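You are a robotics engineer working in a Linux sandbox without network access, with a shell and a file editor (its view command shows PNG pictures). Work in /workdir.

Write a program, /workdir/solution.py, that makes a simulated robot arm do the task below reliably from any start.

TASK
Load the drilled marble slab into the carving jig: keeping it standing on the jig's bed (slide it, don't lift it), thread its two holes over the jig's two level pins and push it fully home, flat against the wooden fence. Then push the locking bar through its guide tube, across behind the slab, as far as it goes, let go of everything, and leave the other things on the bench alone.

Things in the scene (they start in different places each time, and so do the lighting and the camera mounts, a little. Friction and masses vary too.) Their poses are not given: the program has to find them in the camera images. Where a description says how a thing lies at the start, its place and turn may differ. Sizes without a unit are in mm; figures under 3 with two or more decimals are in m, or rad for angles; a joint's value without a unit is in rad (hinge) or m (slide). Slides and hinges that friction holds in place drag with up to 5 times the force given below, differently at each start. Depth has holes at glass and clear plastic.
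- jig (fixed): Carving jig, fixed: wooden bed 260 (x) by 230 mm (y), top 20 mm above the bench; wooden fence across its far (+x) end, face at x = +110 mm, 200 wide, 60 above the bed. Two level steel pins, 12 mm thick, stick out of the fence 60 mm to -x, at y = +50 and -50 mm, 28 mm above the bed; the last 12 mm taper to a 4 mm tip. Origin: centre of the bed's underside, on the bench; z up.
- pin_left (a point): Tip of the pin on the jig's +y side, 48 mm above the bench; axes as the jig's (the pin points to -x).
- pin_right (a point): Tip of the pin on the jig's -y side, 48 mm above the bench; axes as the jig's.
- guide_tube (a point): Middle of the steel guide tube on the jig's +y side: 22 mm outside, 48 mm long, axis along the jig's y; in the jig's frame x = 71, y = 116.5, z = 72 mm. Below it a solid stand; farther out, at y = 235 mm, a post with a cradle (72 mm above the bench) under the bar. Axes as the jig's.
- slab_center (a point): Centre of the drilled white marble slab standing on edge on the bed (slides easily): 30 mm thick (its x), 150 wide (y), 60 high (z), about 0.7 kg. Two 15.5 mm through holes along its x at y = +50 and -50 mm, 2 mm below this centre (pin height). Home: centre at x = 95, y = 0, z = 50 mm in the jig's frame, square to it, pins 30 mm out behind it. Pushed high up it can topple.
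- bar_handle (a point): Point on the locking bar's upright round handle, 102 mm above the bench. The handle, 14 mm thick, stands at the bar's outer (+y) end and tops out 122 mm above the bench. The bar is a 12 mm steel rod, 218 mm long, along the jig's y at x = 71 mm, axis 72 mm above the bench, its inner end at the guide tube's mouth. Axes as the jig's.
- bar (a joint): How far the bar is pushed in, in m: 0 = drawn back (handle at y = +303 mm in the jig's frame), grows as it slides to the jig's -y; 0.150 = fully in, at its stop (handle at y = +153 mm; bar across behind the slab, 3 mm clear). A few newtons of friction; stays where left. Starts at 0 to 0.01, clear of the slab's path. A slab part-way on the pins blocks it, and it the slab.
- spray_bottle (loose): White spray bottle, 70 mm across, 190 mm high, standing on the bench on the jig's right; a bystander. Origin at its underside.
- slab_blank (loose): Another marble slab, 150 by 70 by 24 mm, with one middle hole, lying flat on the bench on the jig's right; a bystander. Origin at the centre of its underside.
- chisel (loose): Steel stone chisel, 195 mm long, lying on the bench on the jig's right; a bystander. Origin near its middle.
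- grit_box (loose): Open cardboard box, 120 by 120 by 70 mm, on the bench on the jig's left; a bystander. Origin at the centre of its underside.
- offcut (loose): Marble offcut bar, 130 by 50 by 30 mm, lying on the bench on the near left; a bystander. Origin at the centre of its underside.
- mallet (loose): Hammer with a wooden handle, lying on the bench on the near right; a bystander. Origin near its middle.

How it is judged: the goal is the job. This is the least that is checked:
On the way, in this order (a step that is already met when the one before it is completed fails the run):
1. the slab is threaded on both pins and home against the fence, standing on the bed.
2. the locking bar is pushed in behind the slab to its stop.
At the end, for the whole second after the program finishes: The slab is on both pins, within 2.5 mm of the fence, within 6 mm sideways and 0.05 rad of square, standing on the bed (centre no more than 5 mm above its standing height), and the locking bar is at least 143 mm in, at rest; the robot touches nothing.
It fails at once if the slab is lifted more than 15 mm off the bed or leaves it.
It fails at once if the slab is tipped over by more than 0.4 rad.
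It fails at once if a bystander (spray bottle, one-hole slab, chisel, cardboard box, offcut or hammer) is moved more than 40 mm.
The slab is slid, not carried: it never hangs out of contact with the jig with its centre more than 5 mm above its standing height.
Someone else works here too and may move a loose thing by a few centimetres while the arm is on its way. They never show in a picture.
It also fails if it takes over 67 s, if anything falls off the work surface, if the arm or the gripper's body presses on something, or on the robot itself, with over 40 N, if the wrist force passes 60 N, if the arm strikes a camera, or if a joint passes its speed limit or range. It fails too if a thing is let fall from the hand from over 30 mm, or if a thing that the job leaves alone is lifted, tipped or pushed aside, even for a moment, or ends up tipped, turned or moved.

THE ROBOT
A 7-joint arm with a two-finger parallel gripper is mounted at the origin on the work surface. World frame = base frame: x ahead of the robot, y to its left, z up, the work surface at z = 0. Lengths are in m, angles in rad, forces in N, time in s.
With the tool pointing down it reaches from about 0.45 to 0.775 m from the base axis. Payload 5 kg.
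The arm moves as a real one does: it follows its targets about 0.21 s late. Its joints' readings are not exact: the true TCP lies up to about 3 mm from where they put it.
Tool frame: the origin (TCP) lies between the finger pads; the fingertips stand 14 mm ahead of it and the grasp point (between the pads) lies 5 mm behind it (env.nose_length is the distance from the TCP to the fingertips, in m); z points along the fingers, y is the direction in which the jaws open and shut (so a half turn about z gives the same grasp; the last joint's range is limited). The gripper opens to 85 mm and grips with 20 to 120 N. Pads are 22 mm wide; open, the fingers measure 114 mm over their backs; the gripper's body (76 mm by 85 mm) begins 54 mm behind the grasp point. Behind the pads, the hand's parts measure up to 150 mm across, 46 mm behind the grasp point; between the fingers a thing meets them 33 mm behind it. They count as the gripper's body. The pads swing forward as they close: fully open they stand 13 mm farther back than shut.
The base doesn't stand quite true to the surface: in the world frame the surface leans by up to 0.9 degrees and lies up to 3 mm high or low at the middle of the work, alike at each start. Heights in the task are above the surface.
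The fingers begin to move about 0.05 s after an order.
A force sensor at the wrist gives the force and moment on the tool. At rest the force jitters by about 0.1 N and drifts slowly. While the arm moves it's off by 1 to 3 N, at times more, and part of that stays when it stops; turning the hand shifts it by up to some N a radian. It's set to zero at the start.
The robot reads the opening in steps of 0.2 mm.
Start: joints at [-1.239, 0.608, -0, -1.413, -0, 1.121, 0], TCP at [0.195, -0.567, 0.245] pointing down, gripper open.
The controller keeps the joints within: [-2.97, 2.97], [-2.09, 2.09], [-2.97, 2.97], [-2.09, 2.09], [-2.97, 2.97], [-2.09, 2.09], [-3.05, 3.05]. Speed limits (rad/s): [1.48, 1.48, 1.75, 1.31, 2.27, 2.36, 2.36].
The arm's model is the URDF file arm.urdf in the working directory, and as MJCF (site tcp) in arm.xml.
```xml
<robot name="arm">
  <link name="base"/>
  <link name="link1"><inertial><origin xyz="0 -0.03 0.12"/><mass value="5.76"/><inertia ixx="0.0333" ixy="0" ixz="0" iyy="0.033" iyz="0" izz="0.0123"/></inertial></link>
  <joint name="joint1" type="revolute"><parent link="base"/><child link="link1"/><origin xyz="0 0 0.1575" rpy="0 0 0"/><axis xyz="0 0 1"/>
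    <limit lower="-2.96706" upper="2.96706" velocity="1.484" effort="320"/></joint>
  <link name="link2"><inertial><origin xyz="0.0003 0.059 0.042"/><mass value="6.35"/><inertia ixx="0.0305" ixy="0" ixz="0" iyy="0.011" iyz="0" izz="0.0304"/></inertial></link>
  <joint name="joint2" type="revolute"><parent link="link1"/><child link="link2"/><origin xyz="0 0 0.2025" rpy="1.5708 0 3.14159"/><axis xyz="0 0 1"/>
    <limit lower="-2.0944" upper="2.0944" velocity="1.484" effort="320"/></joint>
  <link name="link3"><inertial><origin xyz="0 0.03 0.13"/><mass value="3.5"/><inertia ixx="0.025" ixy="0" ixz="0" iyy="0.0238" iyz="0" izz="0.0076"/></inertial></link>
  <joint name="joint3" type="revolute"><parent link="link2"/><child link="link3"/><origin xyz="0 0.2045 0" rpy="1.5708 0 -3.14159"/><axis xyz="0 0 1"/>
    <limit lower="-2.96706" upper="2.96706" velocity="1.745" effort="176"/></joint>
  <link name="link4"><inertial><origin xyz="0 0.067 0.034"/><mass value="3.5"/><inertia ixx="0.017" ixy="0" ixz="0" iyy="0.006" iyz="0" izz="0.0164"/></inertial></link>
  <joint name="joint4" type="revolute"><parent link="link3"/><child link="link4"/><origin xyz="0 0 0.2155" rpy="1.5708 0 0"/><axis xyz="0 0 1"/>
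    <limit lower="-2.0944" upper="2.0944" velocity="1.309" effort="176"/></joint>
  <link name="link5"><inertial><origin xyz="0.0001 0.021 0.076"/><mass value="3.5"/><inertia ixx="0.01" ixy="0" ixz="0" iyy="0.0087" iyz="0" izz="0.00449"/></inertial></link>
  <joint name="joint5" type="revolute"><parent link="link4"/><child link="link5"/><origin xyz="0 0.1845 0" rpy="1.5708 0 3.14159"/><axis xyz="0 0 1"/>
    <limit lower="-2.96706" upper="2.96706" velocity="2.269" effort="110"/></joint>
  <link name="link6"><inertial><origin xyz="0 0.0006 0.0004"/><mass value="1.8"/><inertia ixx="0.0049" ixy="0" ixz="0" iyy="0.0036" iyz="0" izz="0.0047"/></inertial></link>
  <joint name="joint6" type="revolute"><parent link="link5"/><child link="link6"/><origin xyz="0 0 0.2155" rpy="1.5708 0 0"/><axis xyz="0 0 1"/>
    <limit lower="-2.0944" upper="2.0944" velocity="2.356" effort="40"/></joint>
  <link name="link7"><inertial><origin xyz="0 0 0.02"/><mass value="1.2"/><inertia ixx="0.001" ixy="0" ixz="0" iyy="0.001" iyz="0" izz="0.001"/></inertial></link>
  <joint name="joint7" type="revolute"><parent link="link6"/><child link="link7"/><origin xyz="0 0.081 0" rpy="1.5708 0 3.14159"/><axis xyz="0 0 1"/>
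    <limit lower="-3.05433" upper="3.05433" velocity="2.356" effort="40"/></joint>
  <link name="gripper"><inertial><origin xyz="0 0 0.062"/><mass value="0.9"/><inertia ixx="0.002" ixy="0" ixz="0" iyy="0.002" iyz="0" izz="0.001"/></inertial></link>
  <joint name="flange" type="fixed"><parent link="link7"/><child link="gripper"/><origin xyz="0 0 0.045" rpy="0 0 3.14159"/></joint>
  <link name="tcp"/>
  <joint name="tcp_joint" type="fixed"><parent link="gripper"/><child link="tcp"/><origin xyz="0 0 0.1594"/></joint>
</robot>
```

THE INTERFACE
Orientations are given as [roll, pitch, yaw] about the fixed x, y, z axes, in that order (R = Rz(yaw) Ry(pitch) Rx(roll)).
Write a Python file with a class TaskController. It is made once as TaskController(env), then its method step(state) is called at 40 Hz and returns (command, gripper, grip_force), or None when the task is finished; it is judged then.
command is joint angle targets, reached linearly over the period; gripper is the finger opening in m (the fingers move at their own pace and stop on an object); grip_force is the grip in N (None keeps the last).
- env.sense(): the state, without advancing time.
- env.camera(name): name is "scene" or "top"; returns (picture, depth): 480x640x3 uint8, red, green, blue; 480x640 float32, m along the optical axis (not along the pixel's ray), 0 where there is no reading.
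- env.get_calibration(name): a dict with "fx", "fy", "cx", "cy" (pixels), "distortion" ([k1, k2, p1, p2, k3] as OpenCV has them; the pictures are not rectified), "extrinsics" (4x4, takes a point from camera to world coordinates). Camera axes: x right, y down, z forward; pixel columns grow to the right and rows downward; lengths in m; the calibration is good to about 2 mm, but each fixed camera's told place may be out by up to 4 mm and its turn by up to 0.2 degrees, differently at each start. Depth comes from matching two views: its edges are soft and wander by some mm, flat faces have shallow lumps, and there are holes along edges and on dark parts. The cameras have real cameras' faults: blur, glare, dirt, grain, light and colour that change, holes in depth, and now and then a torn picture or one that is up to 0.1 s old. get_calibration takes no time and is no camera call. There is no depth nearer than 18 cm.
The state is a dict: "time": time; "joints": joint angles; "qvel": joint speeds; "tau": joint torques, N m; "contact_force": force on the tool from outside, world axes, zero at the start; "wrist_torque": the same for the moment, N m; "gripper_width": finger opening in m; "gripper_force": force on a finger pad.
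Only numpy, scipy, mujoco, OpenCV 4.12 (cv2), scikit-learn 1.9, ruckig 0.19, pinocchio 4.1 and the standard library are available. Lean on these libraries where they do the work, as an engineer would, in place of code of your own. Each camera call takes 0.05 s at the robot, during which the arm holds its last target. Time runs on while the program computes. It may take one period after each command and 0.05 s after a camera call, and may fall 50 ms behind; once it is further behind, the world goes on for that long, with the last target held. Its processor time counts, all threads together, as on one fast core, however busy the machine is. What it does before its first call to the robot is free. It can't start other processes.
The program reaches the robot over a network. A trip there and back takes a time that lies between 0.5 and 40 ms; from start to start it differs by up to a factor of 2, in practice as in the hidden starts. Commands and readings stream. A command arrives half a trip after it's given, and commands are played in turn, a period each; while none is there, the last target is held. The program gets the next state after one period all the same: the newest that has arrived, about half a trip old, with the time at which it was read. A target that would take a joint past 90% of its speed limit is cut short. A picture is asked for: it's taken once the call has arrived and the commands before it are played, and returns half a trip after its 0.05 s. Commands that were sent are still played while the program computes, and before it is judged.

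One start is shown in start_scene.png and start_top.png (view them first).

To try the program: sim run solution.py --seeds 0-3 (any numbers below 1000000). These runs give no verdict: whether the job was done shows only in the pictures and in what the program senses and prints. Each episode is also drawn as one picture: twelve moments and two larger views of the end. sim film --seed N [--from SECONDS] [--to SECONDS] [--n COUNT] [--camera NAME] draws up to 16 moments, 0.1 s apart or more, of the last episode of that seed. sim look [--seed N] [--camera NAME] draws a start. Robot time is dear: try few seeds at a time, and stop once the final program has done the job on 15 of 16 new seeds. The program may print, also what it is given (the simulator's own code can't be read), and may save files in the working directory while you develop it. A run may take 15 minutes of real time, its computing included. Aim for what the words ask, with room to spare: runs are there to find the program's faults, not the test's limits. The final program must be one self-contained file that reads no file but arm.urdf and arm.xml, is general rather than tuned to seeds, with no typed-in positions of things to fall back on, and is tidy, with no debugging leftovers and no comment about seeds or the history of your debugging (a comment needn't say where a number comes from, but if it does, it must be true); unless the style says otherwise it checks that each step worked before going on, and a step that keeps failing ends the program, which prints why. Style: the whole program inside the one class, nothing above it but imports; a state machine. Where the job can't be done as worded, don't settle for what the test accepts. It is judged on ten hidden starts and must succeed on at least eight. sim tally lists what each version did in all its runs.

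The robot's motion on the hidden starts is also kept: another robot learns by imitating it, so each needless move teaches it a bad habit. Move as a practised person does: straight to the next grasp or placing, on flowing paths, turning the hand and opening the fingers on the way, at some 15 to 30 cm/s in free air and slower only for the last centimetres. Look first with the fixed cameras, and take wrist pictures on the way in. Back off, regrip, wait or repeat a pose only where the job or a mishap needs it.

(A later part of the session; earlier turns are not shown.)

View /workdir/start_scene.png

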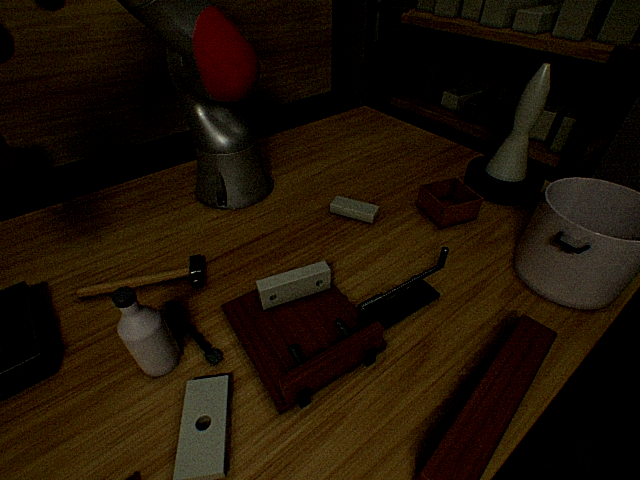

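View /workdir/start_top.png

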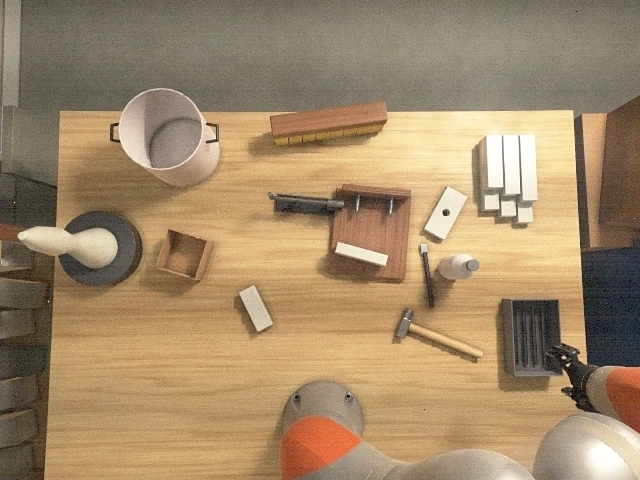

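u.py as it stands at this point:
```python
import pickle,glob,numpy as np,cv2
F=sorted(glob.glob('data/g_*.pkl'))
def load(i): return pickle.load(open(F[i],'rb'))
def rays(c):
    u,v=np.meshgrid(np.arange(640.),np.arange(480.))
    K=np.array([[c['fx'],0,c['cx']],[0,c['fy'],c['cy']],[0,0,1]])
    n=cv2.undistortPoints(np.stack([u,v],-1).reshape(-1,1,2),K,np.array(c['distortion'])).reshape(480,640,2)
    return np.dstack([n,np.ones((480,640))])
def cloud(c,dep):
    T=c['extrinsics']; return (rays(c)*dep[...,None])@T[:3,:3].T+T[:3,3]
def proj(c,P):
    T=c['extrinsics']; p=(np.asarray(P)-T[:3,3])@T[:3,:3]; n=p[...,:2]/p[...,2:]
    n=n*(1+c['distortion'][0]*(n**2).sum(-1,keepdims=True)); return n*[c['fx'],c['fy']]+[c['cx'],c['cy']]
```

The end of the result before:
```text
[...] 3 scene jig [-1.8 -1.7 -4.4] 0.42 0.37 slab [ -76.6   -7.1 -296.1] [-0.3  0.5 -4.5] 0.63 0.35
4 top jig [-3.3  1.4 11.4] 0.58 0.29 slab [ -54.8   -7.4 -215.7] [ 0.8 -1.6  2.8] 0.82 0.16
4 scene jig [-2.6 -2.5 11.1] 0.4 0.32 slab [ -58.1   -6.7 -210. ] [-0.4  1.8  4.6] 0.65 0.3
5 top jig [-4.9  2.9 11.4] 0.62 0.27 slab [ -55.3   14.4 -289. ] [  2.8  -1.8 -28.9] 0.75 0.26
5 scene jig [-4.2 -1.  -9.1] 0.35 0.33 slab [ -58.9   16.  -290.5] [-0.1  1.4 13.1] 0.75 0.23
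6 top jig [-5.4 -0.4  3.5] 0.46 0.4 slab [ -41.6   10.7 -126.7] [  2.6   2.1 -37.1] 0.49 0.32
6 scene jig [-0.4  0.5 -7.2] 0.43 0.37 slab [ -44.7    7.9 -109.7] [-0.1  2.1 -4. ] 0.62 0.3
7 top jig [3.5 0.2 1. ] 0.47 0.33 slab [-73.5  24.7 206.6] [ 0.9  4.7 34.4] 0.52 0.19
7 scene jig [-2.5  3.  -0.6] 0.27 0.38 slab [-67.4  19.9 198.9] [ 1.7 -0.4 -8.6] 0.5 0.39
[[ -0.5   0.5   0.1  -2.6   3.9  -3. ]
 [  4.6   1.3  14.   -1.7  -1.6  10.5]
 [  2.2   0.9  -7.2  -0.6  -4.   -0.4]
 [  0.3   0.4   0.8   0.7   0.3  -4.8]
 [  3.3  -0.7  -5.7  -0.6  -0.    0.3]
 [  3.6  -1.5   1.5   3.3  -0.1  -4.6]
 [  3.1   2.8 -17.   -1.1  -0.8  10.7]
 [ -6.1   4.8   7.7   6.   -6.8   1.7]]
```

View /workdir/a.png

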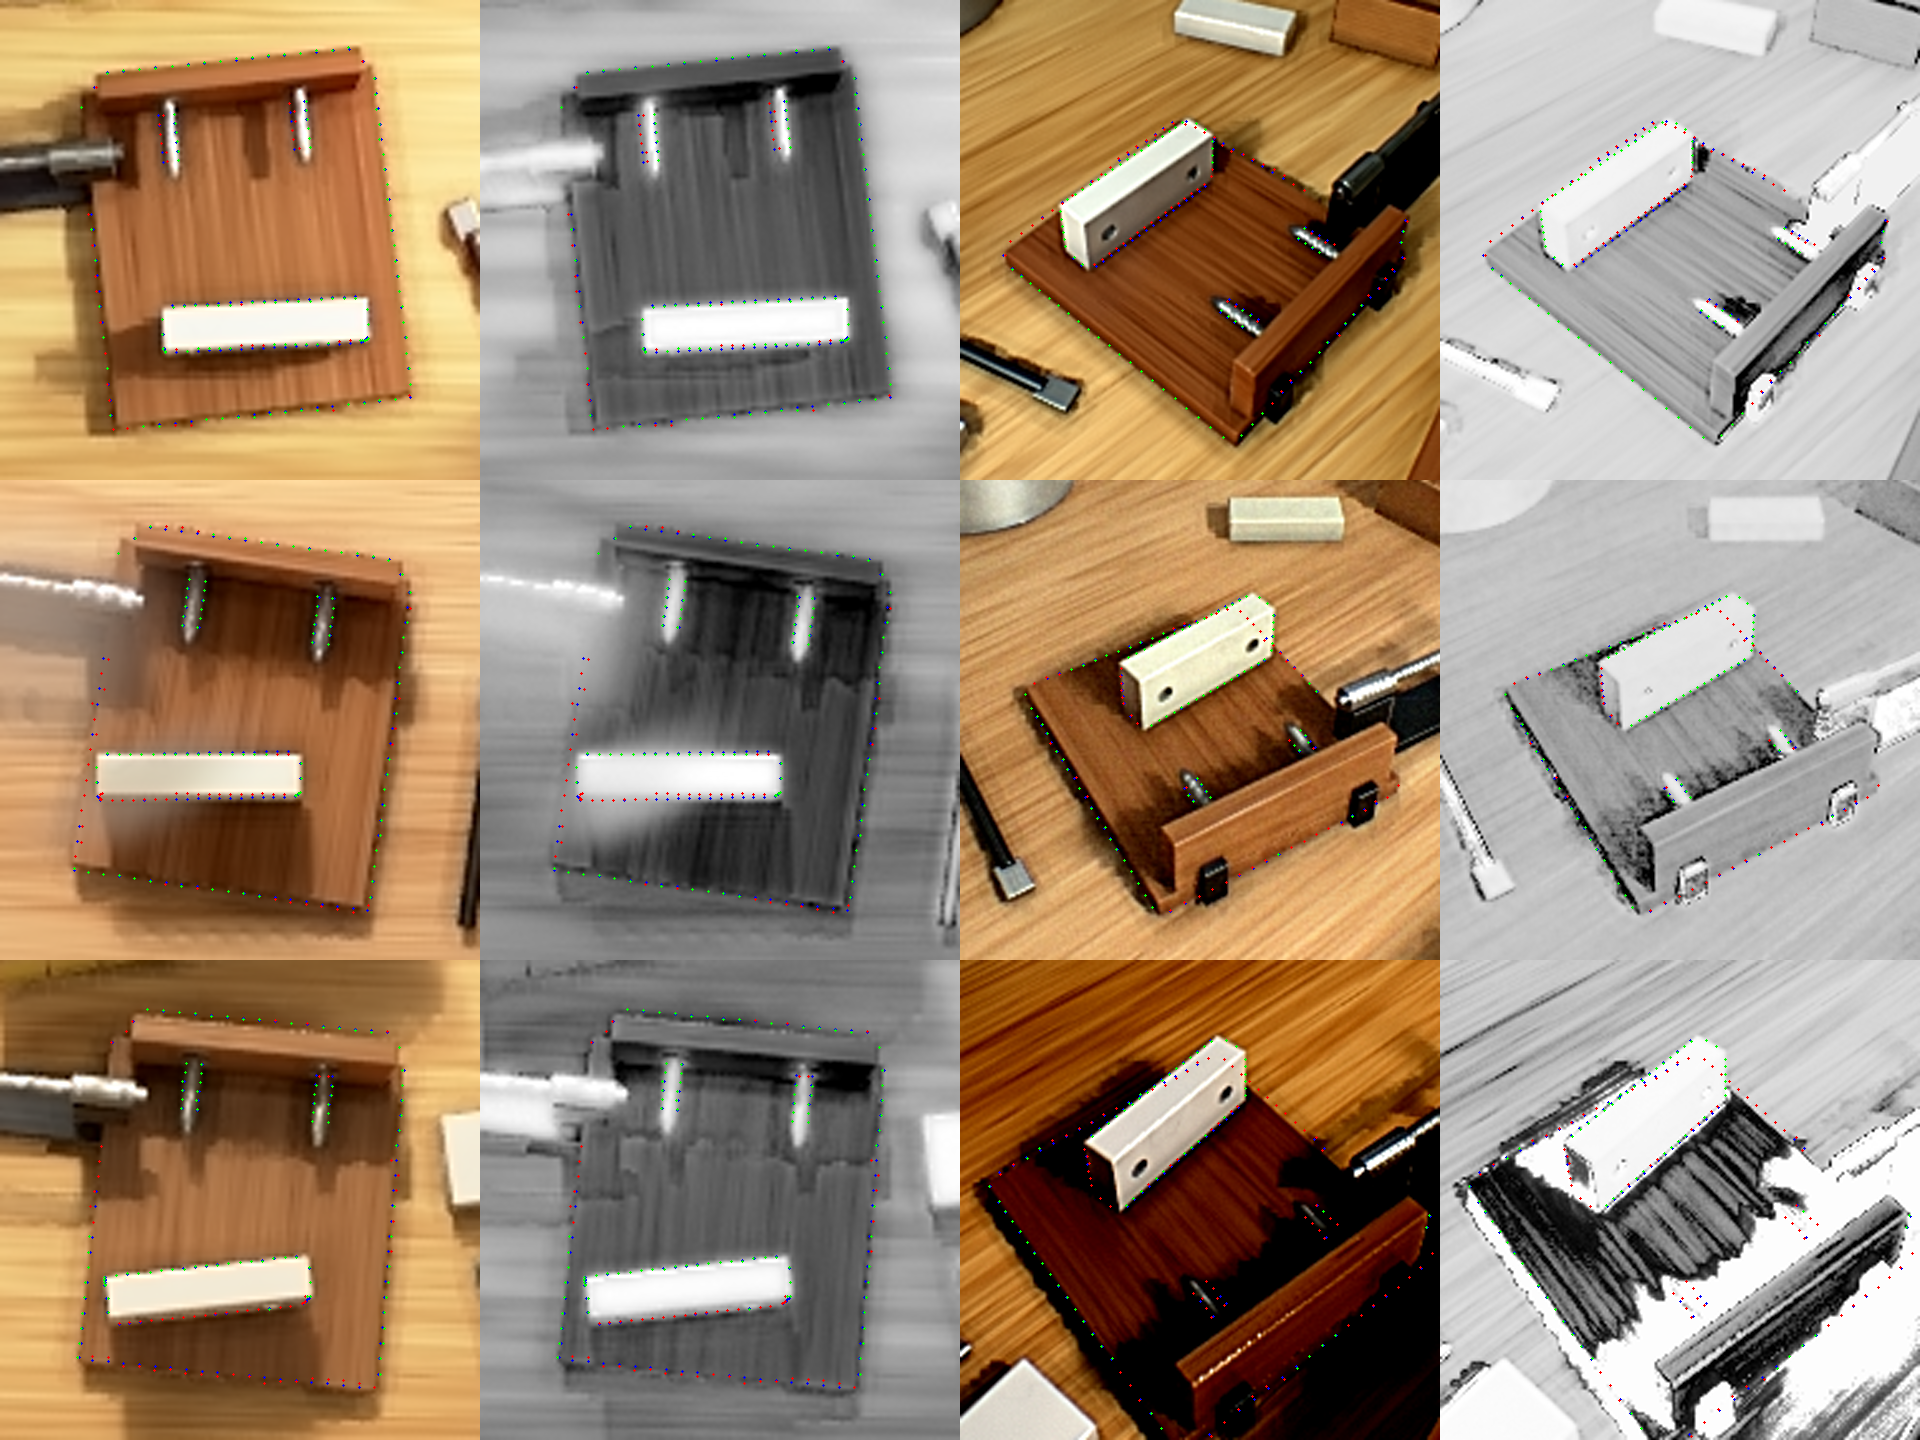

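```bash
cd /workdir; cat > solution.py <<'E'
import itertools

import cv2
import mujoco
import numpy as np
import ruckig
from scipy.spatial.transform import Rotation


class TaskController:
    """Threads the slab on the jig's pins, pushes it home and slides the locking bar in.

    The slab is gripped across its thickness, squared and slid onto the pins. The fence is as
    high as the slab, so the front finger then has to get out: the hand steps behind the slab and
    pushes it home with two fingertips. Last, one pad pushes the bar's handle to its stop.

    A hand pose is (x, y, z, roll, lean, yaw) of the shut fingertips in the jig's frame; with no
    turn the fingers point down and the jaws open along y. A flat pose is (x, y, yaw).
    Each state is a method _state_<name>, called once a period.
    """

    PERIOD = 0.025
    AXES = ("x", "y", "z", "roll", "lean", "yaw")
    DOWN = np.diag([1.0, -1.0, -1.0])
    MAX_TRIES = 3
    STATE_TIMEOUT = 10.0

    # Boxes (low corner, high corner) in the jig's frame; the slab's is about its upright axis.
    BED = np.array([[-0.130, -0.115, 0.0], [0.130, 0.115, 0.020]])
    FENCE = np.array([[0.110, -0.100, 0.020], [0.125, 0.100, 0.080]])
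    BAR_MOUNT = np.array([[0.050, 0.085, 0.0], [0.092, 0.260, 0.083]])
    SLAB = np.array([[-0.015, -0.075, 0.020], [0.015, 0.075, 0.080]])
    PIN_Y, PIN_Z, PIN_RADIUS = 0.050, 0.048, 0.006
    BAR_X, HANDLE_OUT_Y, HANDLE_IN_Y, HANDLE_RADIUS, HANDLE_TOP = 0.071, 0.303, 0.153, 0.007, 0.122

    # Where the slab's centre is when it meets the pins' tips, is let go, and is home.
    SLAB_AT_PINS, SLAB_THREADED, SLAB_HOME = 0.035, 0.062, 0.095

    # Fingertip heights.
    HOVER_Z, GRIP_Z, STEP_Z, PUSH_Z, OVER_HANDLE_Z, HANDLE_Z = 0.115, 0.046, 0.100, 0.042, 0.140, 0.096

    PAD_HALF_WIDTH = 0.011
    REACH_OPENING, PUSH_OPENING, HANDLE_OPENING = 0.075, 0.026, 0.056
    GRIP_FORCE = 25.0
    PUSH_LEAN = -0.15
    CREEP = 0.010

    def __init__(self, env):
        self.env = env
        self.model = mujoco.MjModel.from_xml_path("arm.xml")
        self.data = mujoco.MjData(self.model)
        self.calibration = {name: env.get_calibration(name) for name in ("top", "scene")}
        self.rays = {name: self._pixel_rays(c) for name, c in self.calibration.items()}

        self.planner = ruckig.Ruckig(6, self.PERIOD)
        self.plan = ruckig.InputParameter(6)
        self.plan_step = ruckig.OutputParameter(6)
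        self.plan.synchronization = ruckig.Synchronization.No
        self.plan.max_velocity = [0.1] * 6
        self.plan.max_acceleration = [0.7] * 3 + [5.0] * 3
        self.plan.max_jerk = [5.0] * 3 + [30.0] * 3

        self.jig = None
        self.joints = None
        self.opening = self.REACH_OPENING
        self.tries = {}
        self.side_trim = 0.0
        self.state = self.next_state = "survey"
        self.entering = True

    def step(self, state):
        self.sensed = state
        if self.joints is None:
            self.joints = np.array(state["joints"])
        if self.entering:
            self.clock = 0.0
        if self.jig is not None:
            self.tip = self._hand_pose(state["joints"])
            self.force = self.jig[:3, :3].T @ state["contact_force"]

        self.next_state = None
        getattr(self, "_state_" + self.state)()
        self.clock += self.PERIOD
        if self.next_state is None and self.clock > self.STATE_TIMEOUT:
            self._give_up("it took too long")
        self.entering = self.next_state is not None
        self.state = self.next_state or self.state
        if self.state == "end":
            return None

        if self.jig is not None:
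            self.planner.update(self.plan, self.plan_step)
            self.plan_step.pass_to_input(self.plan)
            self.joints = self._solve_joints(self.target, self.joints)
        return self.joints.copy(), self.opening, self.GRIP_FORCE

    # ------------------------------------------------------------------ states

    def _state_survey(self):
        """Find the jig and the slab before moving."""
        if not self._survey():
            return self._retry("survey", "the jig and the slab were not found")
        start = self._hand_pose(self.joints)
        self.plan.current_position = self.plan.target_position = start.tolist()
        self.across = np.copysign(np.pi / 2, start[5])
        self.next_state = "reach"

    def _state_reach(self):
        """Swing over the bystanders, and sink toward the slab once past them."""
        if self.entering:
            self.grasp = self._grasp_pose()
            gap = np.abs(self.grasp - self.target)
            seconds = max(np.hypot(*gap[:2]) / 0.27, 0.3)
            self._aim_in(seconds, y=self.grasp[1], roll=self.grasp[3], lean=0.0, yaw=self.grasp[5])
            self._aim_in(0.85 * seconds, x=self.grasp[0])
        if np.hypot(*(self.grasp - self.target)[:2]) < 0.15:
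            self._aim(0.2, z=self.HOVER_Z)
            if self._near(0.012, "x", "y", "z"):
                self.next_state = "look_again"

    def _state_look_again(self):
        """The slab may have been moved meanwhile."""
        slab = self._look_at_slab()
        if slab is None:
            return self._retry("look_again", "the slab is no longer seen on the bed")
        moved = np.abs((slab - self.slab) * [1, 1, 0.075]).max() > 0.008
        self.slab = slab
        self.next_state = "reach" if moved else "descend"

    def _state_descend(self):
        if self.entering:
            self.grasp = self._grasp_pose()
            self._aim_in(0.2, x=self.grasp[0], y=self.grasp[1], roll=self.grasp[3], yaw=self.grasp[5])
            self._aim(0.12, z=self.GRIP_Z)
            self.rest_force = self.force
        if self.force[2] - self.rest_force[2] > 12.0:
            self._retry("rise", "a finger came down on something")
        elif self.tip[2] < self.GRIP_Z + 0.012:
            self.next_state = "grip"

    def _state_rise(self):
        """Mishap: let go and get above the slab for a new grasp."""
        if self.entering:
            self._halt()
            self.opening = self.REACH_OPENING
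            self._aim(0.15, z=self.HOVER_Z)
        if self._arrived():
            self.next_state = "look_again"

    def _state_grip(self):
        if self.entering:
            self.opening = 0.0
            self.widths = []
        self.widths.append(self.sensed["gripper_width"])
        if len(self.widths) < 8 or np.ptp(self.widths[-4:]) > 0.0005:
            return
        self.held_width = self.widths[-1]
        if abs(self.held_width - 2 * self.SLAB[1, 0]) > 0.004:
            return self._retry("rise", "the fingers did not close on the slab")
        self.next_state = "look_in_hand"

    def _state_look_in_hand(self):
        """Measure where along the slab the fingers hold it."""
        slab = self._look_at_slab()
        if slab is None:
            return self._retry("look_in_hand", "the gripped slab is not seen")
        self.slab = slab
        # Along the slab's normal the pads fix its place, so what is left there is camera error.
        offset = self._flat(slab)[:2, :2].T @ (self.tip[:2] - slab[:2])
        self.hold = np.array([0.0, offset[1]])
        error = self._flat(slab)[:2, 0] * offset[0]
        self.reach_error = error[0]
        self.hold += error
        self.next_state = "square"

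    def _state_square(self):
        """Slide the slab forward, turning it square and bringing its holes in line with the pins."""
        if self.entering:
            x, y = self.hold + [self.SLAB_AT_PINS - 0.012, self.side_trim]
            gap = np.abs(np.array([x, y, self.across]) - self.target[[0, 1, 5]])
            seconds = max(gap[0] / 0.10, gap[1] / 0.06, gap[2] / 0.5, 0.3)
            self._aim_in(0.8 * seconds, y=y, yaw=self.across)
            self._aim_in(seconds, x=x)
        self._keep_on_bed()
        if np.linalg.norm((self.force - self.rest_force)[:2]) > 25.0:
            self._retry("rise", "the slab caught on something")
        elif self._near(0.006, "x") and self._near(0.0005, "y") and self._near(0.005, "yaw"):
            self.next_state = "thread"

    def _state_thread(self):
        """Push on with the slab loose between the pads, so that the pins' tapers can guide it."""
        if self.entering:
            self._aim(0.025, x=self.hold[0] + self.SLAB_THREADED)
        progress = self.tip[0] - self.hold[0]
        if progress > self.SLAB_AT_PINS - 0.012:
            self.opening = self.held_width + 0.003
        if self.rest_force[0] - self.force[0] > 18.0:
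            self._retry("back_off", "the holes missed the pins")
        elif progress > self.SLAB_THREADED - 0.003:
            self.next_state = "lift_out"

    def _state_back_off(self):
        """Mishap: draw the slab off the pins' tips, to try again a little to one side."""
        if self.entering:
            self._halt()
            self._aim(0.04, x=self.hold[0] + self.SLAB_AT_PINS - 0.025)
            self.side_trim = 0.005 if self.side_trim <= 0 else -0.005
        if self._arrived():
            self.next_state = "grip"

    def _state_lift_out(self):
        """Let go and lift the front finger out of the gap between slab and fence."""
        if self.entering:
            self.opening = self.held_width + 0.010
        if self.sensed["gripper_width"] > self.held_width + 0.005:
            self._aim(0.18, z=self.STEP_Z)
        if self.target[2] > self.SLAB[1, 2] + 0.006:
            self.next_state = "step_behind"

    def _state_step_behind(self):
        """Turn the fingers side by side and lower them behind the slab, between the pins."""
        if self.entering:
            self._aim(0.10, x=self._push_x(self.SLAB_THREADED) - 0.016, y=self.hold[1])
            self._aim(0.4, roll=0.0, lean=self.PUSH_LEAN)
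            self._aim(1.8, yaw=0.0)
        if self.tip[2] > self.SLAB[1, 2] + 0.006:
            self.opening = self.PUSH_OPENING
        if self._near(0.003, "x") and self._near(0.45, "yaw"):
            self._aim(0.13, z=self.PUSH_Z)
            if self._near(0.012, "z"):
                self.next_state = "push_home"
        if self.force[2] - self.rest_force[2] > 20.0:
            self._give_up("the fingers found no room behind the slab")

    def _state_push_home(self):
        pushed = self._push("x", self._push_x(self.SLAB_HOME), speed=0.06, margin=0.003, rise=10.0)
        if pushed == "home":
            self.next_state = "to_handle"
        elif pushed == "blocked":
            self._retry("ease_off_slab", "the slab stuck short of the fence")
        elif pushed == "missed":
            self._give_up("the slab was not felt to meet the fence")

    def _state_ease_off_slab(self):
        """Mishap: take the load off the slab before pushing again."""
        if self.entering:
            self._aim(0.05, x=self.tip[0] - 0.010)
        if self._arrived():
            self.next_state = "push_home"

    def _state_to_handle(self):
        """Rise from the slab, cross over the bar and sink astride its handle."""
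        if self.entering:
            self._aim(0.06, x=self.tip[0] - 0.010)
            self.travelling = False
        if not self.travelling and self._near(0.007, "x"):
            self._aim(0.25, z=self.OVER_HANDLE_Z)
        if not self.travelling and self.target[2] > self.SLAB[1, 2] + 0.005:
            self.travelling = True
            self.opening = self.HANDLE_OPENING
            self._aim(0.28, y=self._handle_y(self.HANDLE_OUT_Y) + 0.014)
            self._aim(0.03, x=self.BAR_X + self.reach_error)
        if self.travelling and self._near(0.008, "y"):
            self._aim(0.13, z=self.HANDLE_Z)
            if self.force[2] - self.rest_force[2] > 20.0:
                self._give_up("a finger came down on the bar's handle")
            elif self._near(0.010, "z"):
                self.next_state = "push_bar"

    def _state_push_bar(self):
        pushed = self._push("y", self._handle_y(self.HANDLE_IN_Y), speed=0.12, margin=0.007, rise=10.0)
        if pushed == "home":
            self.next_state = "withdraw"
        elif pushed == "blocked":
            self._retry("ease_off_bar", "the bar stuck short of its stop")
        elif pushed == "missed":
            self._give_up("the bar was not felt to meet its stop")

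    def _state_ease_off_bar(self):
        """Mishap: take the load off the bar before pushing again."""
        if self.entering:
            self._aim(0.05, y=self.tip[1] + 0.010)
        if self._arrived():
            self.next_state = "push_bar"

    def _state_withdraw(self):
        if self.entering:
            self._aim(0.08, y=self.tip[1] + 0.012)
        if self._near(0.008, "y"):
            self._aim(0.2, z=self.HANDLE_TOP + 0.04)
            if self._arrived():
                print("Done: the slab is home and the bar is at its stop.")
                self.next_state = "end"

    def _state_abort(self):
        """Unload whatever is touched, and stop."""
        if self.entering:
            self._halt()
        if self.clock > 0.5:
            self.next_state = "end"

    def _retry(self, state, why):
        self.tries[why] = self.tries.get(why, 0) + 1
        if self.tries[why] > self.MAX_TRIES:
            return self._give_up(why)
        print(f"Trying again: {why}.")
        self.next_state = state

    def _give_up(self, why):
        print(f"Stopped in state {self.state}: {why}.")
        self.next_state = "end" if self.jig is None else "abort"

    # ------------------------------------------------------------------ motion

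    @property
    def target(self):
        """The hand pose being commanded now."""
        return np.array(self.plan.current_position)

    def _aim(self, speed, **goals):
        """Send the named axes to new goals; the others carry on, so that moves blend."""
        position, limit = self.plan.target_position, self.plan.max_velocity
        for axis, goal in goals.items():
            i = self.AXES.index(axis)
            position[i], limit[i] = float(goal), float(speed)
        self.plan.target_position, self.plan.max_velocity = position, limit

    def _aim_in(self, seconds, **goals):
        for axis, goal in goals.items():
            gap = abs(goal - self.target[self.AXES.index(axis)])
            self._aim(max(gap / seconds, 0.005), **{axis: goal})

    def _halt(self):
        """Drop the motion the arm has not made yet."""
        self.plan.current_position = self.plan.target_position = self.tip.tolist()
        self.plan.current_velocity = self.plan.current_acceleration = [0.0] * 6

    def _near(self, tolerance, *axes):
        gap = np.abs(self.plan.target_position - self.target)
        return all(gap[self.AXES.index(axis)] < tolerance for axis in axes)

    def _arrived(self):
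        return np.abs(self.plan.target_position - self.tip)[:3].max() < 0.002

    def _keep_on_bed(self):
        """Trim the hand's height so that the gripped slab stays lightly pressed on the bed."""
        excess = self.force[2] - self.rest_force[2] - 2.0
        trim = np.clip(excess * 1e-4, -0.001, 0.003) * self.PERIOD
        self._aim(0.01, z=self.plan.target_position[2] + trim)

    def _push(self, axis, stop, speed, margin, rise):
        """Push along an axis, creeping from a margin before the expected stop until the force
        rises above the drag. Returns "home", "blocked", "missed", or None while under way."""
        i = self.AXES.index(axis)
        if self.entering:
            self.heading = np.sign(stop - self.target[i])
            self.unloaded = self.force[i]
            self.loads = []
            self._aim(speed, **{axis: stop - self.heading * (margin - 0.001)})
        if self.heading * (stop - self.target[i]) < margin + 0.001:
            self._aim(self.CREEP, **{axis: stop + self.heading * 0.020})
        load = self.heading * (self.unloaded - self.force[i])
        short = self.heading * (stop - self.tip[i])
        if short > margin:
            self.loads.append(load)
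        drag = np.median(self.loads[-12:]) if self.loads else 0.0
        if load > 35.0 or (short < margin + 0.002 and load > drag + rise):
            self._halt()
            return "home" if short < margin + 0.002 else "blocked"
        return "missed" if short < -0.015 else None

    def _grasp_pose(self):
        """Jaws across the slab's middle, rolled about their axis only if the elbow needs it."""
        x, y, yaw = self.slab
        outward = np.sign((self.jig @ [x, y, 0, 1])[1])
        for roll in -outward * np.arange(0.0, 0.45, 0.1):
            pose = np.array([x, y, self.GRIP_Z, roll, 0.0, self.across + yaw])
            tip, turn = self._world_pose(pose)
            if self._elbow_has_room(tip, turn):
                break
        return pose

    def _push_x(self, slab_x):
        """The hand's x when the sides of its fingertips touch the back of the slab."""
        return slab_x + self.SLAB[0, 0] - self.PAD_HALF_WIDTH + self.reach_error

    def _handle_y(self, handle_y):
        """The hand's y when its outer pad touches the handle."""
        return handle_y + self.HANDLE_RADIUS - self.HANDLE_OPENING / 2

    # ------------------------------------------------------------------ kinematics

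    def _forward(self, joints):
        self.data.qpos[:] = joints
        mujoco.mj_kinematics(self.model, self.data)
        site = self.data.site("tcp")
        return site.xpos.copy(), site.xmat.reshape(3, 3).copy()

    def _hand_pose(self, joints):
        tcp, turn = self._forward(joints)
        tip = self._into(self.jig, tcp + turn[:, 2] * self.env.nose_length)
        yaw = Rotation.from_matrix(self.jig[:3, :3].T @ turn @ self.DOWN).as_euler("XYZ")
        return np.r_[tip, yaw]

    def _world_pose(self, pose):
        turn = self.jig[:3, :3] @ Rotation.from_euler("XYZ", pose[3:]).as_matrix() @ self.DOWN
        return self._out_of(self.jig, pose[:3]) - turn[:, 2] * self.env.nose_length, turn

    def _elbow_has_room(self, tcp, turn):
        return np.linalg.norm(tcp - 0.2854 * turn[:, 2] - [0, 0, 0.36]) > 0.42

    def _solve_joints(self, pose, joints):
        """Damped Newton steps from the last solution, with the third joint left where it is."""
        goal, goal_turn = self._world_pose(pose)
        joints, free, jacobian = joints.copy(), [0, 1, 3, 4, 5, 6], np.zeros((6, 7))
        for _ in range(4):
            tcp, turn = self._forward(joints)
            error = np.r_[goal - tcp, Rotation.from_matrix(goal_turn @ turn.T).as_rotvec()]
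            mujoco.mj_comPos(self.model, self.data)
            mujoco.mj_jacSite(self.model, self.data, jacobian[:3], jacobian[3:], self.data.site("tcp").id)
            j = jacobian[:, free]
            joints[free] += np.linalg.solve(j.T @ j + 1e-4 * np.eye(6), j.T @ error)
        return np.clip(joints, self.model.jnt_range[:, 0] + 0.01, self.model.jnt_range[:, 1] - 0.01)

    @staticmethod
    def _flat(pose):
        c, s = np.cos(pose[2]), np.sin(pose[2])
        return np.array([[c, -s, 0, pose[0]], [s, c, 0, pose[1]], [0, 0, 1, 0], [0, 0, 0, 1]])

    @staticmethod
    def _out_of(frame, points):
        return points @ frame[:3, :3].T + frame[:3, 3]

    @staticmethod
    def _into(frame, points):
        return (points - frame[:3, 3]) @ frame[:3, :3]

    # ------------------------------------------------------------------ vision

    def _survey(self):
        """Measure the bench, the jig and the slab. The jig is taken from the top camera; the slab,
        which both cameras see well, ties the scene camera to it for the later looks."""
        pictures, clouds, planes = {}, {}, {}
        for name in self.calibration:
            shots = [self.env.camera(name) for _ in range(3)]
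            pictures[name] = np.sort([shot[0] for shot in shots], axis=0)[1].astype(np.float32)
            depths = np.array([shot[1] for shot in shots])
            depth = depths.sum(0) / np.maximum((depths > 0).sum(0), 1)
            clouds[name] = self._cloud(name, depth, depth > 0)
            planes[name] = self._fit_bench(clouds[name])
        # The nearer camera's depth counts for more.
        bench = self._bench_frame(0.3 * planes["top"] + 0.7 * planes["scene"])
        top_bench = self._bench_frame(planes["top"])

        rough = self._search_jig(self._into(top_bench, clouds["top"]))
        jig = self._fit_jig(pictures["top"], bench, rough)
        if jig is None:
            return False
        seen = bench @ self._flat(jig)
        slabs = {}
        for name in self.calibration:
            points = self._into(self._bench_frame(planes[name]) @ self._flat(jig), clouds[name])
            slabs[name] = self._find_slab(name, pictures[name], points, seen)
            if slabs[name] is None:
                return False
        shift = (slabs["scene"] - slabs["top"]) * [1, 1, 0]
        if np.linalg.norm(shift) > 0.02:
            return False
        self.jig_in_scene = seen @ self._flat(shift)
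        self.jig = seen @ self._flat(shift / 2)
        self.slab = slabs["top"]

        corners = np.array(list(itertools.product((-0.17, 0.08), (-0.15, 0.15), (0.0, 0.09))))
        pixels = self._project("scene", self._out_of(self.jig, corners))
        self.bed_window = np.zeros(depth.shape, np.uint8)
        cv2.fillConvexPoly(self.bed_window, cv2.convexHull(pixels.astype(np.int32)), 1)
        return True

    def _look_at_slab(self):
        """The slab's flat pose in the jig's frame from a new scene picture, or None."""
        picture, depth = self.env.camera("scene")
        points = self._into(self.jig_in_scene, self._cloud("scene", depth, (depth > 0) & (self.bed_window > 0)))
        return self._find_slab("scene", picture, points, self.jig_in_scene, depth)

    @staticmethod
    def _pixel_rays(c):
        """Each pixel's ray in world axes, scaled to unit depth."""
        matrix = np.array([[c["fx"], 0, c["cx"]], [0, c["fy"], c["cy"]], [0, 0, 1]])
        pixels = np.dstack(np.meshgrid(np.arange(640.0), np.arange(480.0))).reshape(-1, 1, 2)
        flat = cv2.undistortPoints(pixels, matrix, np.array(c["distortion"])).reshape(480, 640, 2)
        return np.dstack([flat, np.ones((480, 640))]) @ c["extrinsics"][:3, :3].T

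    def _eye(self, name):
        return self.calibration[name]["extrinsics"][:3, 3]

    def _cloud(self, name, depth, mask):
        return self.rays[name][mask] * depth[mask][:, None] + self._eye(name)

    def _project(self, name, points):
        c = self.calibration[name]
        matrix = np.array([[c["fx"], 0, c["cx"]], [0, c["fy"], c["cy"]], [0, 0, 1]])
        local = self._into(c["extrinsics"], points)
        return cv2.projectPoints(local, np.zeros(3), np.zeros(3), matrix, np.array(c["distortion"]))[0][:, 0]

    @staticmethod
    def _fit_bench(cloud):
        """(a, b, c) of the bench's plane z = a x + b y + c, in front of the robot."""
        points = cloud[::13]
        points = points[(np.abs(points - [0.55, 0, 0]) < [0.3, 0.45, 0.025]).all(1)]
        terms, inliers = np.c_[points[:, :2], np.ones(len(points))], np.ones(len(points), bool)
        for tolerance in (0.012, 0.008, 0.005, 0.005, 0.005):
            plane = np.linalg.lstsq(terms[inliers], points[inliers, 2], rcond=None)[0]
            inliers = np.abs(terms @ plane - points[:, 2]) < tolerance
        return plane

    @staticmethod
    def _bench_frame(plane):
        frame = np.eye(4)
        frame[:3, :3] = Rotation.from_rotvec([plane[1], -plane[0], 0]).as_matrix()
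        frame[2, 3] = plane[2]
        return frame

    def _search_jig(self, points):
        """Rough flat pose of the jig: match its bed, fence and bar to a height map of the bench."""
        cell, corner, shape, back = 0.004, np.array([0.2, -0.5]), (190, 270), 45
        index = np.rint((points[:, :2] - corner) / cell).astype(int)
        inside = ((index >= 0) & (index < shape)).all(1)
        cells, height = np.ravel_multi_index(index[inside].T, shape), points[inside, 2]
        count = np.maximum(np.bincount(cells, minlength=np.prod(shape)), 1)
        raised, tall = (
            (np.bincount(cells, (height > low) & (height < 0.095), len(count)) / count).reshape(shape).astype(np.float32)
            for low in (0.011, 0.05))
        grid = np.dstack(np.meshgrid(np.arange(-back, 46), np.arange(-back, 81), indexing="ij")) * cell
        bar = np.array([[self.BAR_X - 0.008, 0.12], [self.BAR_X + 0.008, self.HANDLE_OUT_Y]])

        def match(yaw):
            x, y = np.moveaxis(grid @ self._flat([0, 0, yaw])[:2, :2], -1, 0)

            def cover(box, grow=0.0):
                return ((x > box[0, 0] - grow) & (x < box[1, 0] + grow)
                        & (y > box[0, 1] - grow) & (y < box[1, 1] + grow)).astype(np.float32)

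            bed = 2 * cover(self.BED) - cover(self.BED, 0.02)
            ridges = sum(3 * cover(box) - cover(box, 0.018) for box in (self.FENCE, bar))
            scores = cv2.matchTemplate(raised, bed, cv2.TM_CCORR) + cv2.matchTemplate(tall, ridges, cv2.TM_CCORR)
            _, score, _, (column, row) = cv2.minMaxLoc(scores)
            return score, *(corner + (np.array([row, column]) + back) * cell), yaw

        yaw = max(map(match, np.arange(-0.6, 0.61, 0.1)))[3]
        return np.array(max(map(match, yaw + np.arange(-0.06, 0.061, 0.02)))[1:])

    def _fit_jig(self, picture, bench, rough):
        """Fit the outlines of bed, fence and pins where the red wood ends in the top picture."""
        eye = self._into(bench @ self._flat(rough), self._eye("top"))
        bed, fence = (self._box_edges(box, eye, 0.012, outline_only=True) for box in (self.BED, self.FENCE))
        bed = bed[~self._hidden(bed[:, 0], eye, self.FENCE) & ~self._hidden(bed[:, 0], eye, self.BAR_MOUNT)]
        fence = fence[~self._hidden(fence[:, 0], eye, self.BED)]
        pins = []
        for x, y, side in itertools.product(np.arange(0.065, 0.1, 0.005), (-self.PIN_Y, self.PIN_Y), (-1, 1)):
            axis = np.array([x, y, self.PIN_Z])
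            outward = np.cross([side, 0, 0], eye - axis)
            outward /= np.linalg.norm(outward)
            pins.append((axis + self.PIN_RADIUS * outward, [1, 0, 0], -outward))
        redness = np.log((picture[..., 0] + 5) / (picture[..., 1] + 5))
        return self._fit_edges("top", redness, bench, rough, np.vstack([bed, fence, pins]))

    def _find_slab(self, name, picture, points, jig, depth=None):
        """Flat pose of the slab: roughly from its top face in depth, then from its edges, which
        stand out best in blue. Given a depth picture, edges that the hand hides are left out."""
        top = points[(np.abs(points - [-0.055, 0, self.SLAB[1, 2]]) < [0.095, 0.14, 0.010]).all(1), :2]
        if len(top) < 100:
            return None
        centre = np.median(top, axis=0)
        yaws = np.arange(-0.8, 0.8, 0.02)
        across = (top - centre) @ np.array([np.cos(yaws), np.sin(yaws)])
        best = np.minimum(np.abs(across), 0.025).sum(0).argmin()
        axes = self._flat([0, 0, yaws[best]])[:2, :2]
        local = top[np.abs(across[:, best]) < 0.02] @ axes
        rough = np.r_[axes @ np.percentile(local, [2, 98], axis=0).mean(0), yaws[best]]

        frame = jig @ self._flat(rough)
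        edges = self._box_edges(self.SLAB, self._into(frame, self._eye(name)), 0.008)
        if depth is not None:
            world = self._out_of(frame, edges[:, 0])
            column, row = np.clip(np.rint(self._project(name, world)).astype(int), 0, [639, 479]).T
            nearest = cv2.erode(np.where(depth > 0, depth, np.float32(9)), np.ones((5, 5), np.uint8))
            edges = edges[nearest[row, column] > self._into(self.calibration[name]["extrinsics"], world)[:, 2] - 0.025]
        return self._fit_edges(name, picture[..., 2].astype(np.float32), jig, rough, edges)

    @staticmethod
    def _box_edges(box, eye, spacing, outline_only=False):
        """Samples (point, direction of the edge, direction to the darker side) on the edges of a
        bright box seen from the eye. Between two seen faces, the upper or broader is the brighter."""
        samples, unit = [], np.eye(3)
        for along, (b, c) in enumerate(((2, 1), (2, 0), (0, 1))):
            low, high = box[0, along] + 0.004, box[1, along] - 0.004
            count = max(1, int((high - low) / spacing))
            for i, j in itertools.product((0, 1), repeat=2):
                normal_b, normal_c = unit[b] * (2 * i - 1), unit[c] * (2 * j - 1)
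                corner = unit[b] * box[i, b] + unit[c] * box[j, c]
                sees_b, sees_c = (eye - corner) @ normal_b > 0, (eye - corner) @ normal_c > 0
                if sees_b != sees_c or (sees_b and not outline_only):
                    samples += [(corner + unit[along] * (low + (high - low) * (k + 0.5) / count),
                                 unit[along], normal_c if sees_b else normal_b) for k in range(count)]
        return np.array(samples)

    @staticmethod
    def _hidden(points, eye, box):
        """Which lines of sight pass through or graze the box."""
        crossings = ((box + [[-0.003], [0.003]])[:, None] - eye) / (points - eye)
        return crossings.min(0).max(1) < crossings.max(0).min(1)

    def _fit_edges(self, name, image, frame, pose, edges):
        """Refine a flat pose until the model's edges lie on the image's steepest falls.
        Returns None if too few of them agree."""
        if len(edges) < 20:
            return None
        points, along, darker = edges.transpose(1, 0, 2)
        rows = np.arange(len(points))

        def pixels(flat_pose, model):
            return self._project(name, self._out_of(frame @ self._flat(flat_pose), model))

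        for reach in (3.0, 2.0, 1.5):
            at = pixels(pose, points)
            tangent = pixels(pose, points + 0.004 * along) - at
            normal = tangent[:, ::-1] * [1, -1] / np.linalg.norm(tangent, axis=1, keepdims=True)
            normal *= np.sign(((pixels(pose, points + 0.002 * darker) - at) * normal).sum(1))[:, None]
            offsets = np.arange(-reach - 0.75, reach + 0.8, 0.25)
            lines = (at[:, None] + offsets[:, None] * normal[:, None]).astype(np.float32)
            profile = np.mean([cv2.remap(image, lines + np.float32(s * tangent[:, None]), None, cv2.INTER_CUBIC)
                               for s in np.linspace(-1, 1, 5)], axis=0)
            fall = profile[:, :-6] - profile[:, 6:]
            peak = fall.argmax(1)
            shift = offsets[3 + peak]
            found = (peak > 0) & (peak < fall.shape[1] - 1)
            strength = found * np.clip(fall[rows, peak] / max(np.median(fall.max(1)), 1e-6), 0, 1) ** 2
            jacobian = np.stack([((pixels(pose + 1e-4 * e, points) - at) * normal).sum(1) / 1e-4 for e in np.eye(3)], 1)
            weight = strength
            for _ in range(10):
                root = np.sqrt(weight)
                change = np.linalg.lstsq(jacobian * root[:, None], shift * root, rcond=None)[0]
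                weight = strength / (1 + ((shift - jacobian @ change) / 0.5) ** 2)
            pose = pose + change
        self.quality = weight.mean()
        return pose if weight.mean() > 0.25 else None
E
cat > off.py <<'E'
from u import *
import time,sys
from solution import TaskController as T
np.set_printoptions(suppress=True,precision=1,linewidth=200)
class Env:
    nose_length=.014
    def __init__(s,d): s.d=d; s.k={'top':0,'scene':0}
    def get_calibration(s,n): return s.d[n+'_cal']
    def camera(s,n): s.k[n]+=1; return s.d[n][(s.k[n]-1)%len(s.d[n])]
class D(T):
    def _fit_edges(s,n,im,fr,p,e):
        r=super()._fit_edges(n,im,fr,p,e); s.log.append((n,round(s.quality,2),None if r is None else (r*1e3),None if r is None else (r-p)*1e3)); return r
cv2.setNumThreads(1)
for i in range(len(F)):
    c=D(Env(load(i))); c.log=[]; t=time.process_time(); ok=c._survey(); t1=time.process_time(); s=c._look_at_slab(); t2=time.process_time()
    print(i,ok,round(t1-t,3),round(t2-t1,3),(s-c.slab)*1e3,c.jig[2,3]*1e3)
    for l in c.log: print('    ',*l)
E
OMP_NUM_THREADS=1 OPENBLAS_NUM_THREADS=1 python3 off.py
python3 - <<'E'
from solution import *
m=mujoco.MjModel.from_xml_path('arm.xml');d=mujoco.MjData(m);d.qpos[:]=[-1.239, 0.608, -0, -1.413, -0, 1.121, 0];mujoco.mj_kinematics(m,d);print(d.site_xmat.reshape(3,3))
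E
```

```text
0 True 0.522 0.018 [-0.   0.1 -3. ] -3.539045203525343
     top 0.47 [559.2  -8.8 119.5] [ 3.2 -0.8 -0.5]
     top 0.54 [-72.1  -6.5 -47.6] [  1.    1.4 -27.6]
     scene 0.59 [-68.2 -11.5 -51.5] [ 0.   1.9 28.5]
     scene 0.59 [-72.1  -6.4 -50.6] [0.8 2.4 9.4]
1 True 0.579 0.026 [  0.1  -0.1 -14.2] -0.598099483964696
     top 0.46 [ 523.9  -51.1 -117.6] [-0.1 -3.1 22.4]
     top 0.48 [-53.8  30.3 135.6] [ 1.4  1.5 -4.4]
     scene 0.57 [-55.6  29.5 120.7] [ -2.    3.  -19.3]
     scene 0.57 [-53.7  30.2 121.4] [ -2.5   2.7 -18.6]
2 True 0.346 0.023 [ 0.  -0.   1.3] -1.2775984075332443
     top 0.55 [594.8 -18.1  23.3] [ 2.8 -2.1  3.3]
     top 0.59 [ -79.5   -4.4 -218.4] [ 0.1 -1.   1.6]
     scene 0.53 [ -79.5   -2.7 -216.4] [ -0.1   0.7 -16.4]
     scene 0.54 [ -79.5   -4.4 -217.1] [  1.3   3.2 -17.1]
3 True 0.468 0.024 [ 0.1  0.  -0.3] -2.409375096028501
     top 0.5 [550.  -89.1 -59.8] [ 2.  -1.1  0.2]
     top 0.59 [ -80.8   -7.1 -289.9] [-0.9 -2.1 10.1]
     scene 0.57 [ -81.9   -7.7 -293.5] [ -3.    1.6 -13.5]
     scene 0.57 [ -80.7   -7.1 -290.2] [ -4.4   2.3 -30.2]
4 True 0.242 0.013 [ 0.1 -0.1 -9.1] 0.070288919304166
     top 0.5 [ 501.8  -51.  -114.5] [-2.2  1.   5.5]
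     top 0.78 [ -60.4   -7.6 -213.7] [  0.1  -2.3 -13.7]
     scene 0.59 [ -63.    -7.1 -222.4] [-2.3  2.3 -2.4]
     scene 0.58 [ -60.3   -7.7 -222.7] [ -3.2   2.3 -22.7]
5 True 0.457 0.024 [-0.  -0.1 -5.3] 0.6405390192111295
     top 0.54 [ 487.7  -65.2 -118.7] [-4.3  2.8  1.3]
     top 0.68 [ -56.3   14.2 -284.4] [  1.9  -1.6 -24.4]
     scene 0.58 [ -60.8   14.  -291.4] [-0.   1.5  8.6]
     scene 0.58 [ -56.3   14.1 -289.7] [ 0.1  1.6 10.3]
6 True 0.26 0.019 [-0.  -0.1 -3.9] -0.19135731322647626
     top 0.48 [533.6 -39.8 -24.5] [-6.4  0.2 15.5]
     top 0.55 [ -41.6   10.3 -116. ] [  1.7   2.6 -36. ]
     scene 0.55 [ -43.8    9.4 -119. ] [-2.4  4.3  1. ]
     scene 0.55 [ -41.6   10.2 -119.9] [ -3.1   5.  -19.9]
7 True 0.245 0.015 [  0.1  -0.  -10.8] -1.2465372698483448
     top 0.47 [ 590.8 -119.2  -70.4] [-5.2  0.8  9.6]
     top 0.58 [-65.4  25.  205.5] [ 0.6  3.4 45.5]
     scene 0.52 [-65.3  27.2 193.9] [ 0.1  1.7 -6.1]
     scene 0.52 [-65.3  25.  194.7] [-0.9  2.8 -5.3]
[[ 3.25744167e-01 -9.45457942e-01 -1.31776358e-04]
 [-9.45457863e-01 -3.25744193e-01  3.88250555e-04]
 [-4.09999955e-04 -1.88136008e-06 -9.99999916e-01]]
```

```bash
cd /workdir; cat > prof.py <<'E'
exec(open('off.py').read().split('cv2.setNum')[0])
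class D2(T):
    def _fit_jig(s,p,b,r):
        s.pic=p; j=super()._fit_jig(p,b,r); s.seen=b@s._flat(j); return j
rows=[]
for i in range(8):
    c=D2(Env(load(i))); c._survey(); red=np.log((c.pic[...,0]+5)/(c.pic[...,1]+5)); lum=c.pic[...,1].copy()
    def edge(img,ax,lo,hi,span,z,sg=1):
        a=np.arange(lo,hi,.0002); b=np.linspace(*span,30); A,Bb=np.meshgrid(a,b,indexing='ij')
        P=np.dstack([A,Bb,A*0+z] if ax==0 else [Bb,A,A*0+z]); uv=c._project('top',c._out_of(c.seen,P.reshape(-1,3))).reshape(len(a),30,2).astype('f')
        p=cv2.remap(img,uv,None,cv2.INTER_CUBIC).mean(1); d=(p[:-20]-p[20:])*sg; return round(a[10+d.argmax()]*1e3,1)
    print(i,'near(z20)',edge(red,0,-.145,-.115,(-.08,.08),.02,-1),edge(lum,0,-.145,-.115,(-.08,.08),.02,-1),'fence back',edge(red,0,.115,.145,(-.08,.08),.08),'fence front',edge(lum,0,.1,.12,(-.03,.03),.08,-1),'tip',edge(red,0,.04,.07,(.049,.051),.048),
     'sides',edge(red,1,.1,.13,(-.1,.02),.02),edge(red,1,-.13,-.1,(-.1,.08),.02,-1),'fence ends',edge(red,1,.09,.11,(.115,.123),.08),edge(red,1,-.11,-.09,(.115,.123),.08,-1),
     'pins',[ (edge(red,1,y-.012,y+.012,(.065,.1),.048),edge(red,1,y-.012,y+.012,(.065,.1),.048,-1)) for y in (.05,-.05)])
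E
python3 prof.py | sed 's/np.float64//g'
```

```text
0 near(z20) -137.2 -132.0 fence back 125.0 fence front 106.4 tip 47.4 sides 116.4 -114.4 fence ends 99.0 -98.0 pins [((44.0), (52.0)), ((-56.2), (-47.6))]
1 near(z20) -137.2 -132.2 fence back 125.2 fence front 107.8 tip 47.8 sides 120.6 -116.2 fence ends 100.0 -101.4 pins [((43.6), (56.4)), ((-55.6), (-43.6))]
2 near(z20) -139.6 -135.0 fence back 125.2 fence front 108.0 tip 47.2 sides 116.8 -115.4 fence ends 99.2 -99.8 pins [((44.6), (56.4)), ((-56.6), (-45.4))]
3 near(z20) -136.6 -117.2 fence back 125.4 fence front 107.2 tip 49.2 sides 123.2 -114.6 fence ends 100.4 -99.4 pins [((44.4), (56.4)), ((-55.6), (-46.2))]
4 near(z20) -135.6 -130.8 fence back 124.8 fence front 108.4 tip 48.8 sides 117.8 -115.4 fence ends 98.8 -100.4 pins [((45.4), (55.2)), ((-55.8), (-44.0))]
5 near(z20) -130.2 -125.4 fence back 130.0 fence front 113.6 tip 50.8 sides 116.2 -115.8 fence ends 100.6 -100.0 pins [((44.0), (56.6)), ((-56.6), (-43.8))]
6 near(z20) -130.4 -125.0 fence back 132.2 fence front 114.0 tip 56.8 sides 115.8 -116.4 fence ends 108.0 -101.4 pins [((46.4), (55.6)), ((-55.6), (-44.0))]
7 near(z20) -131.8 -122.6 fence back 138.2 fence front 114.4 tip 54.8 sides 116.8 -116.0 fence ends 104.6 -100.0 pins [((44.2), (56.2)), ((-55.8), (-44.0))]
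```

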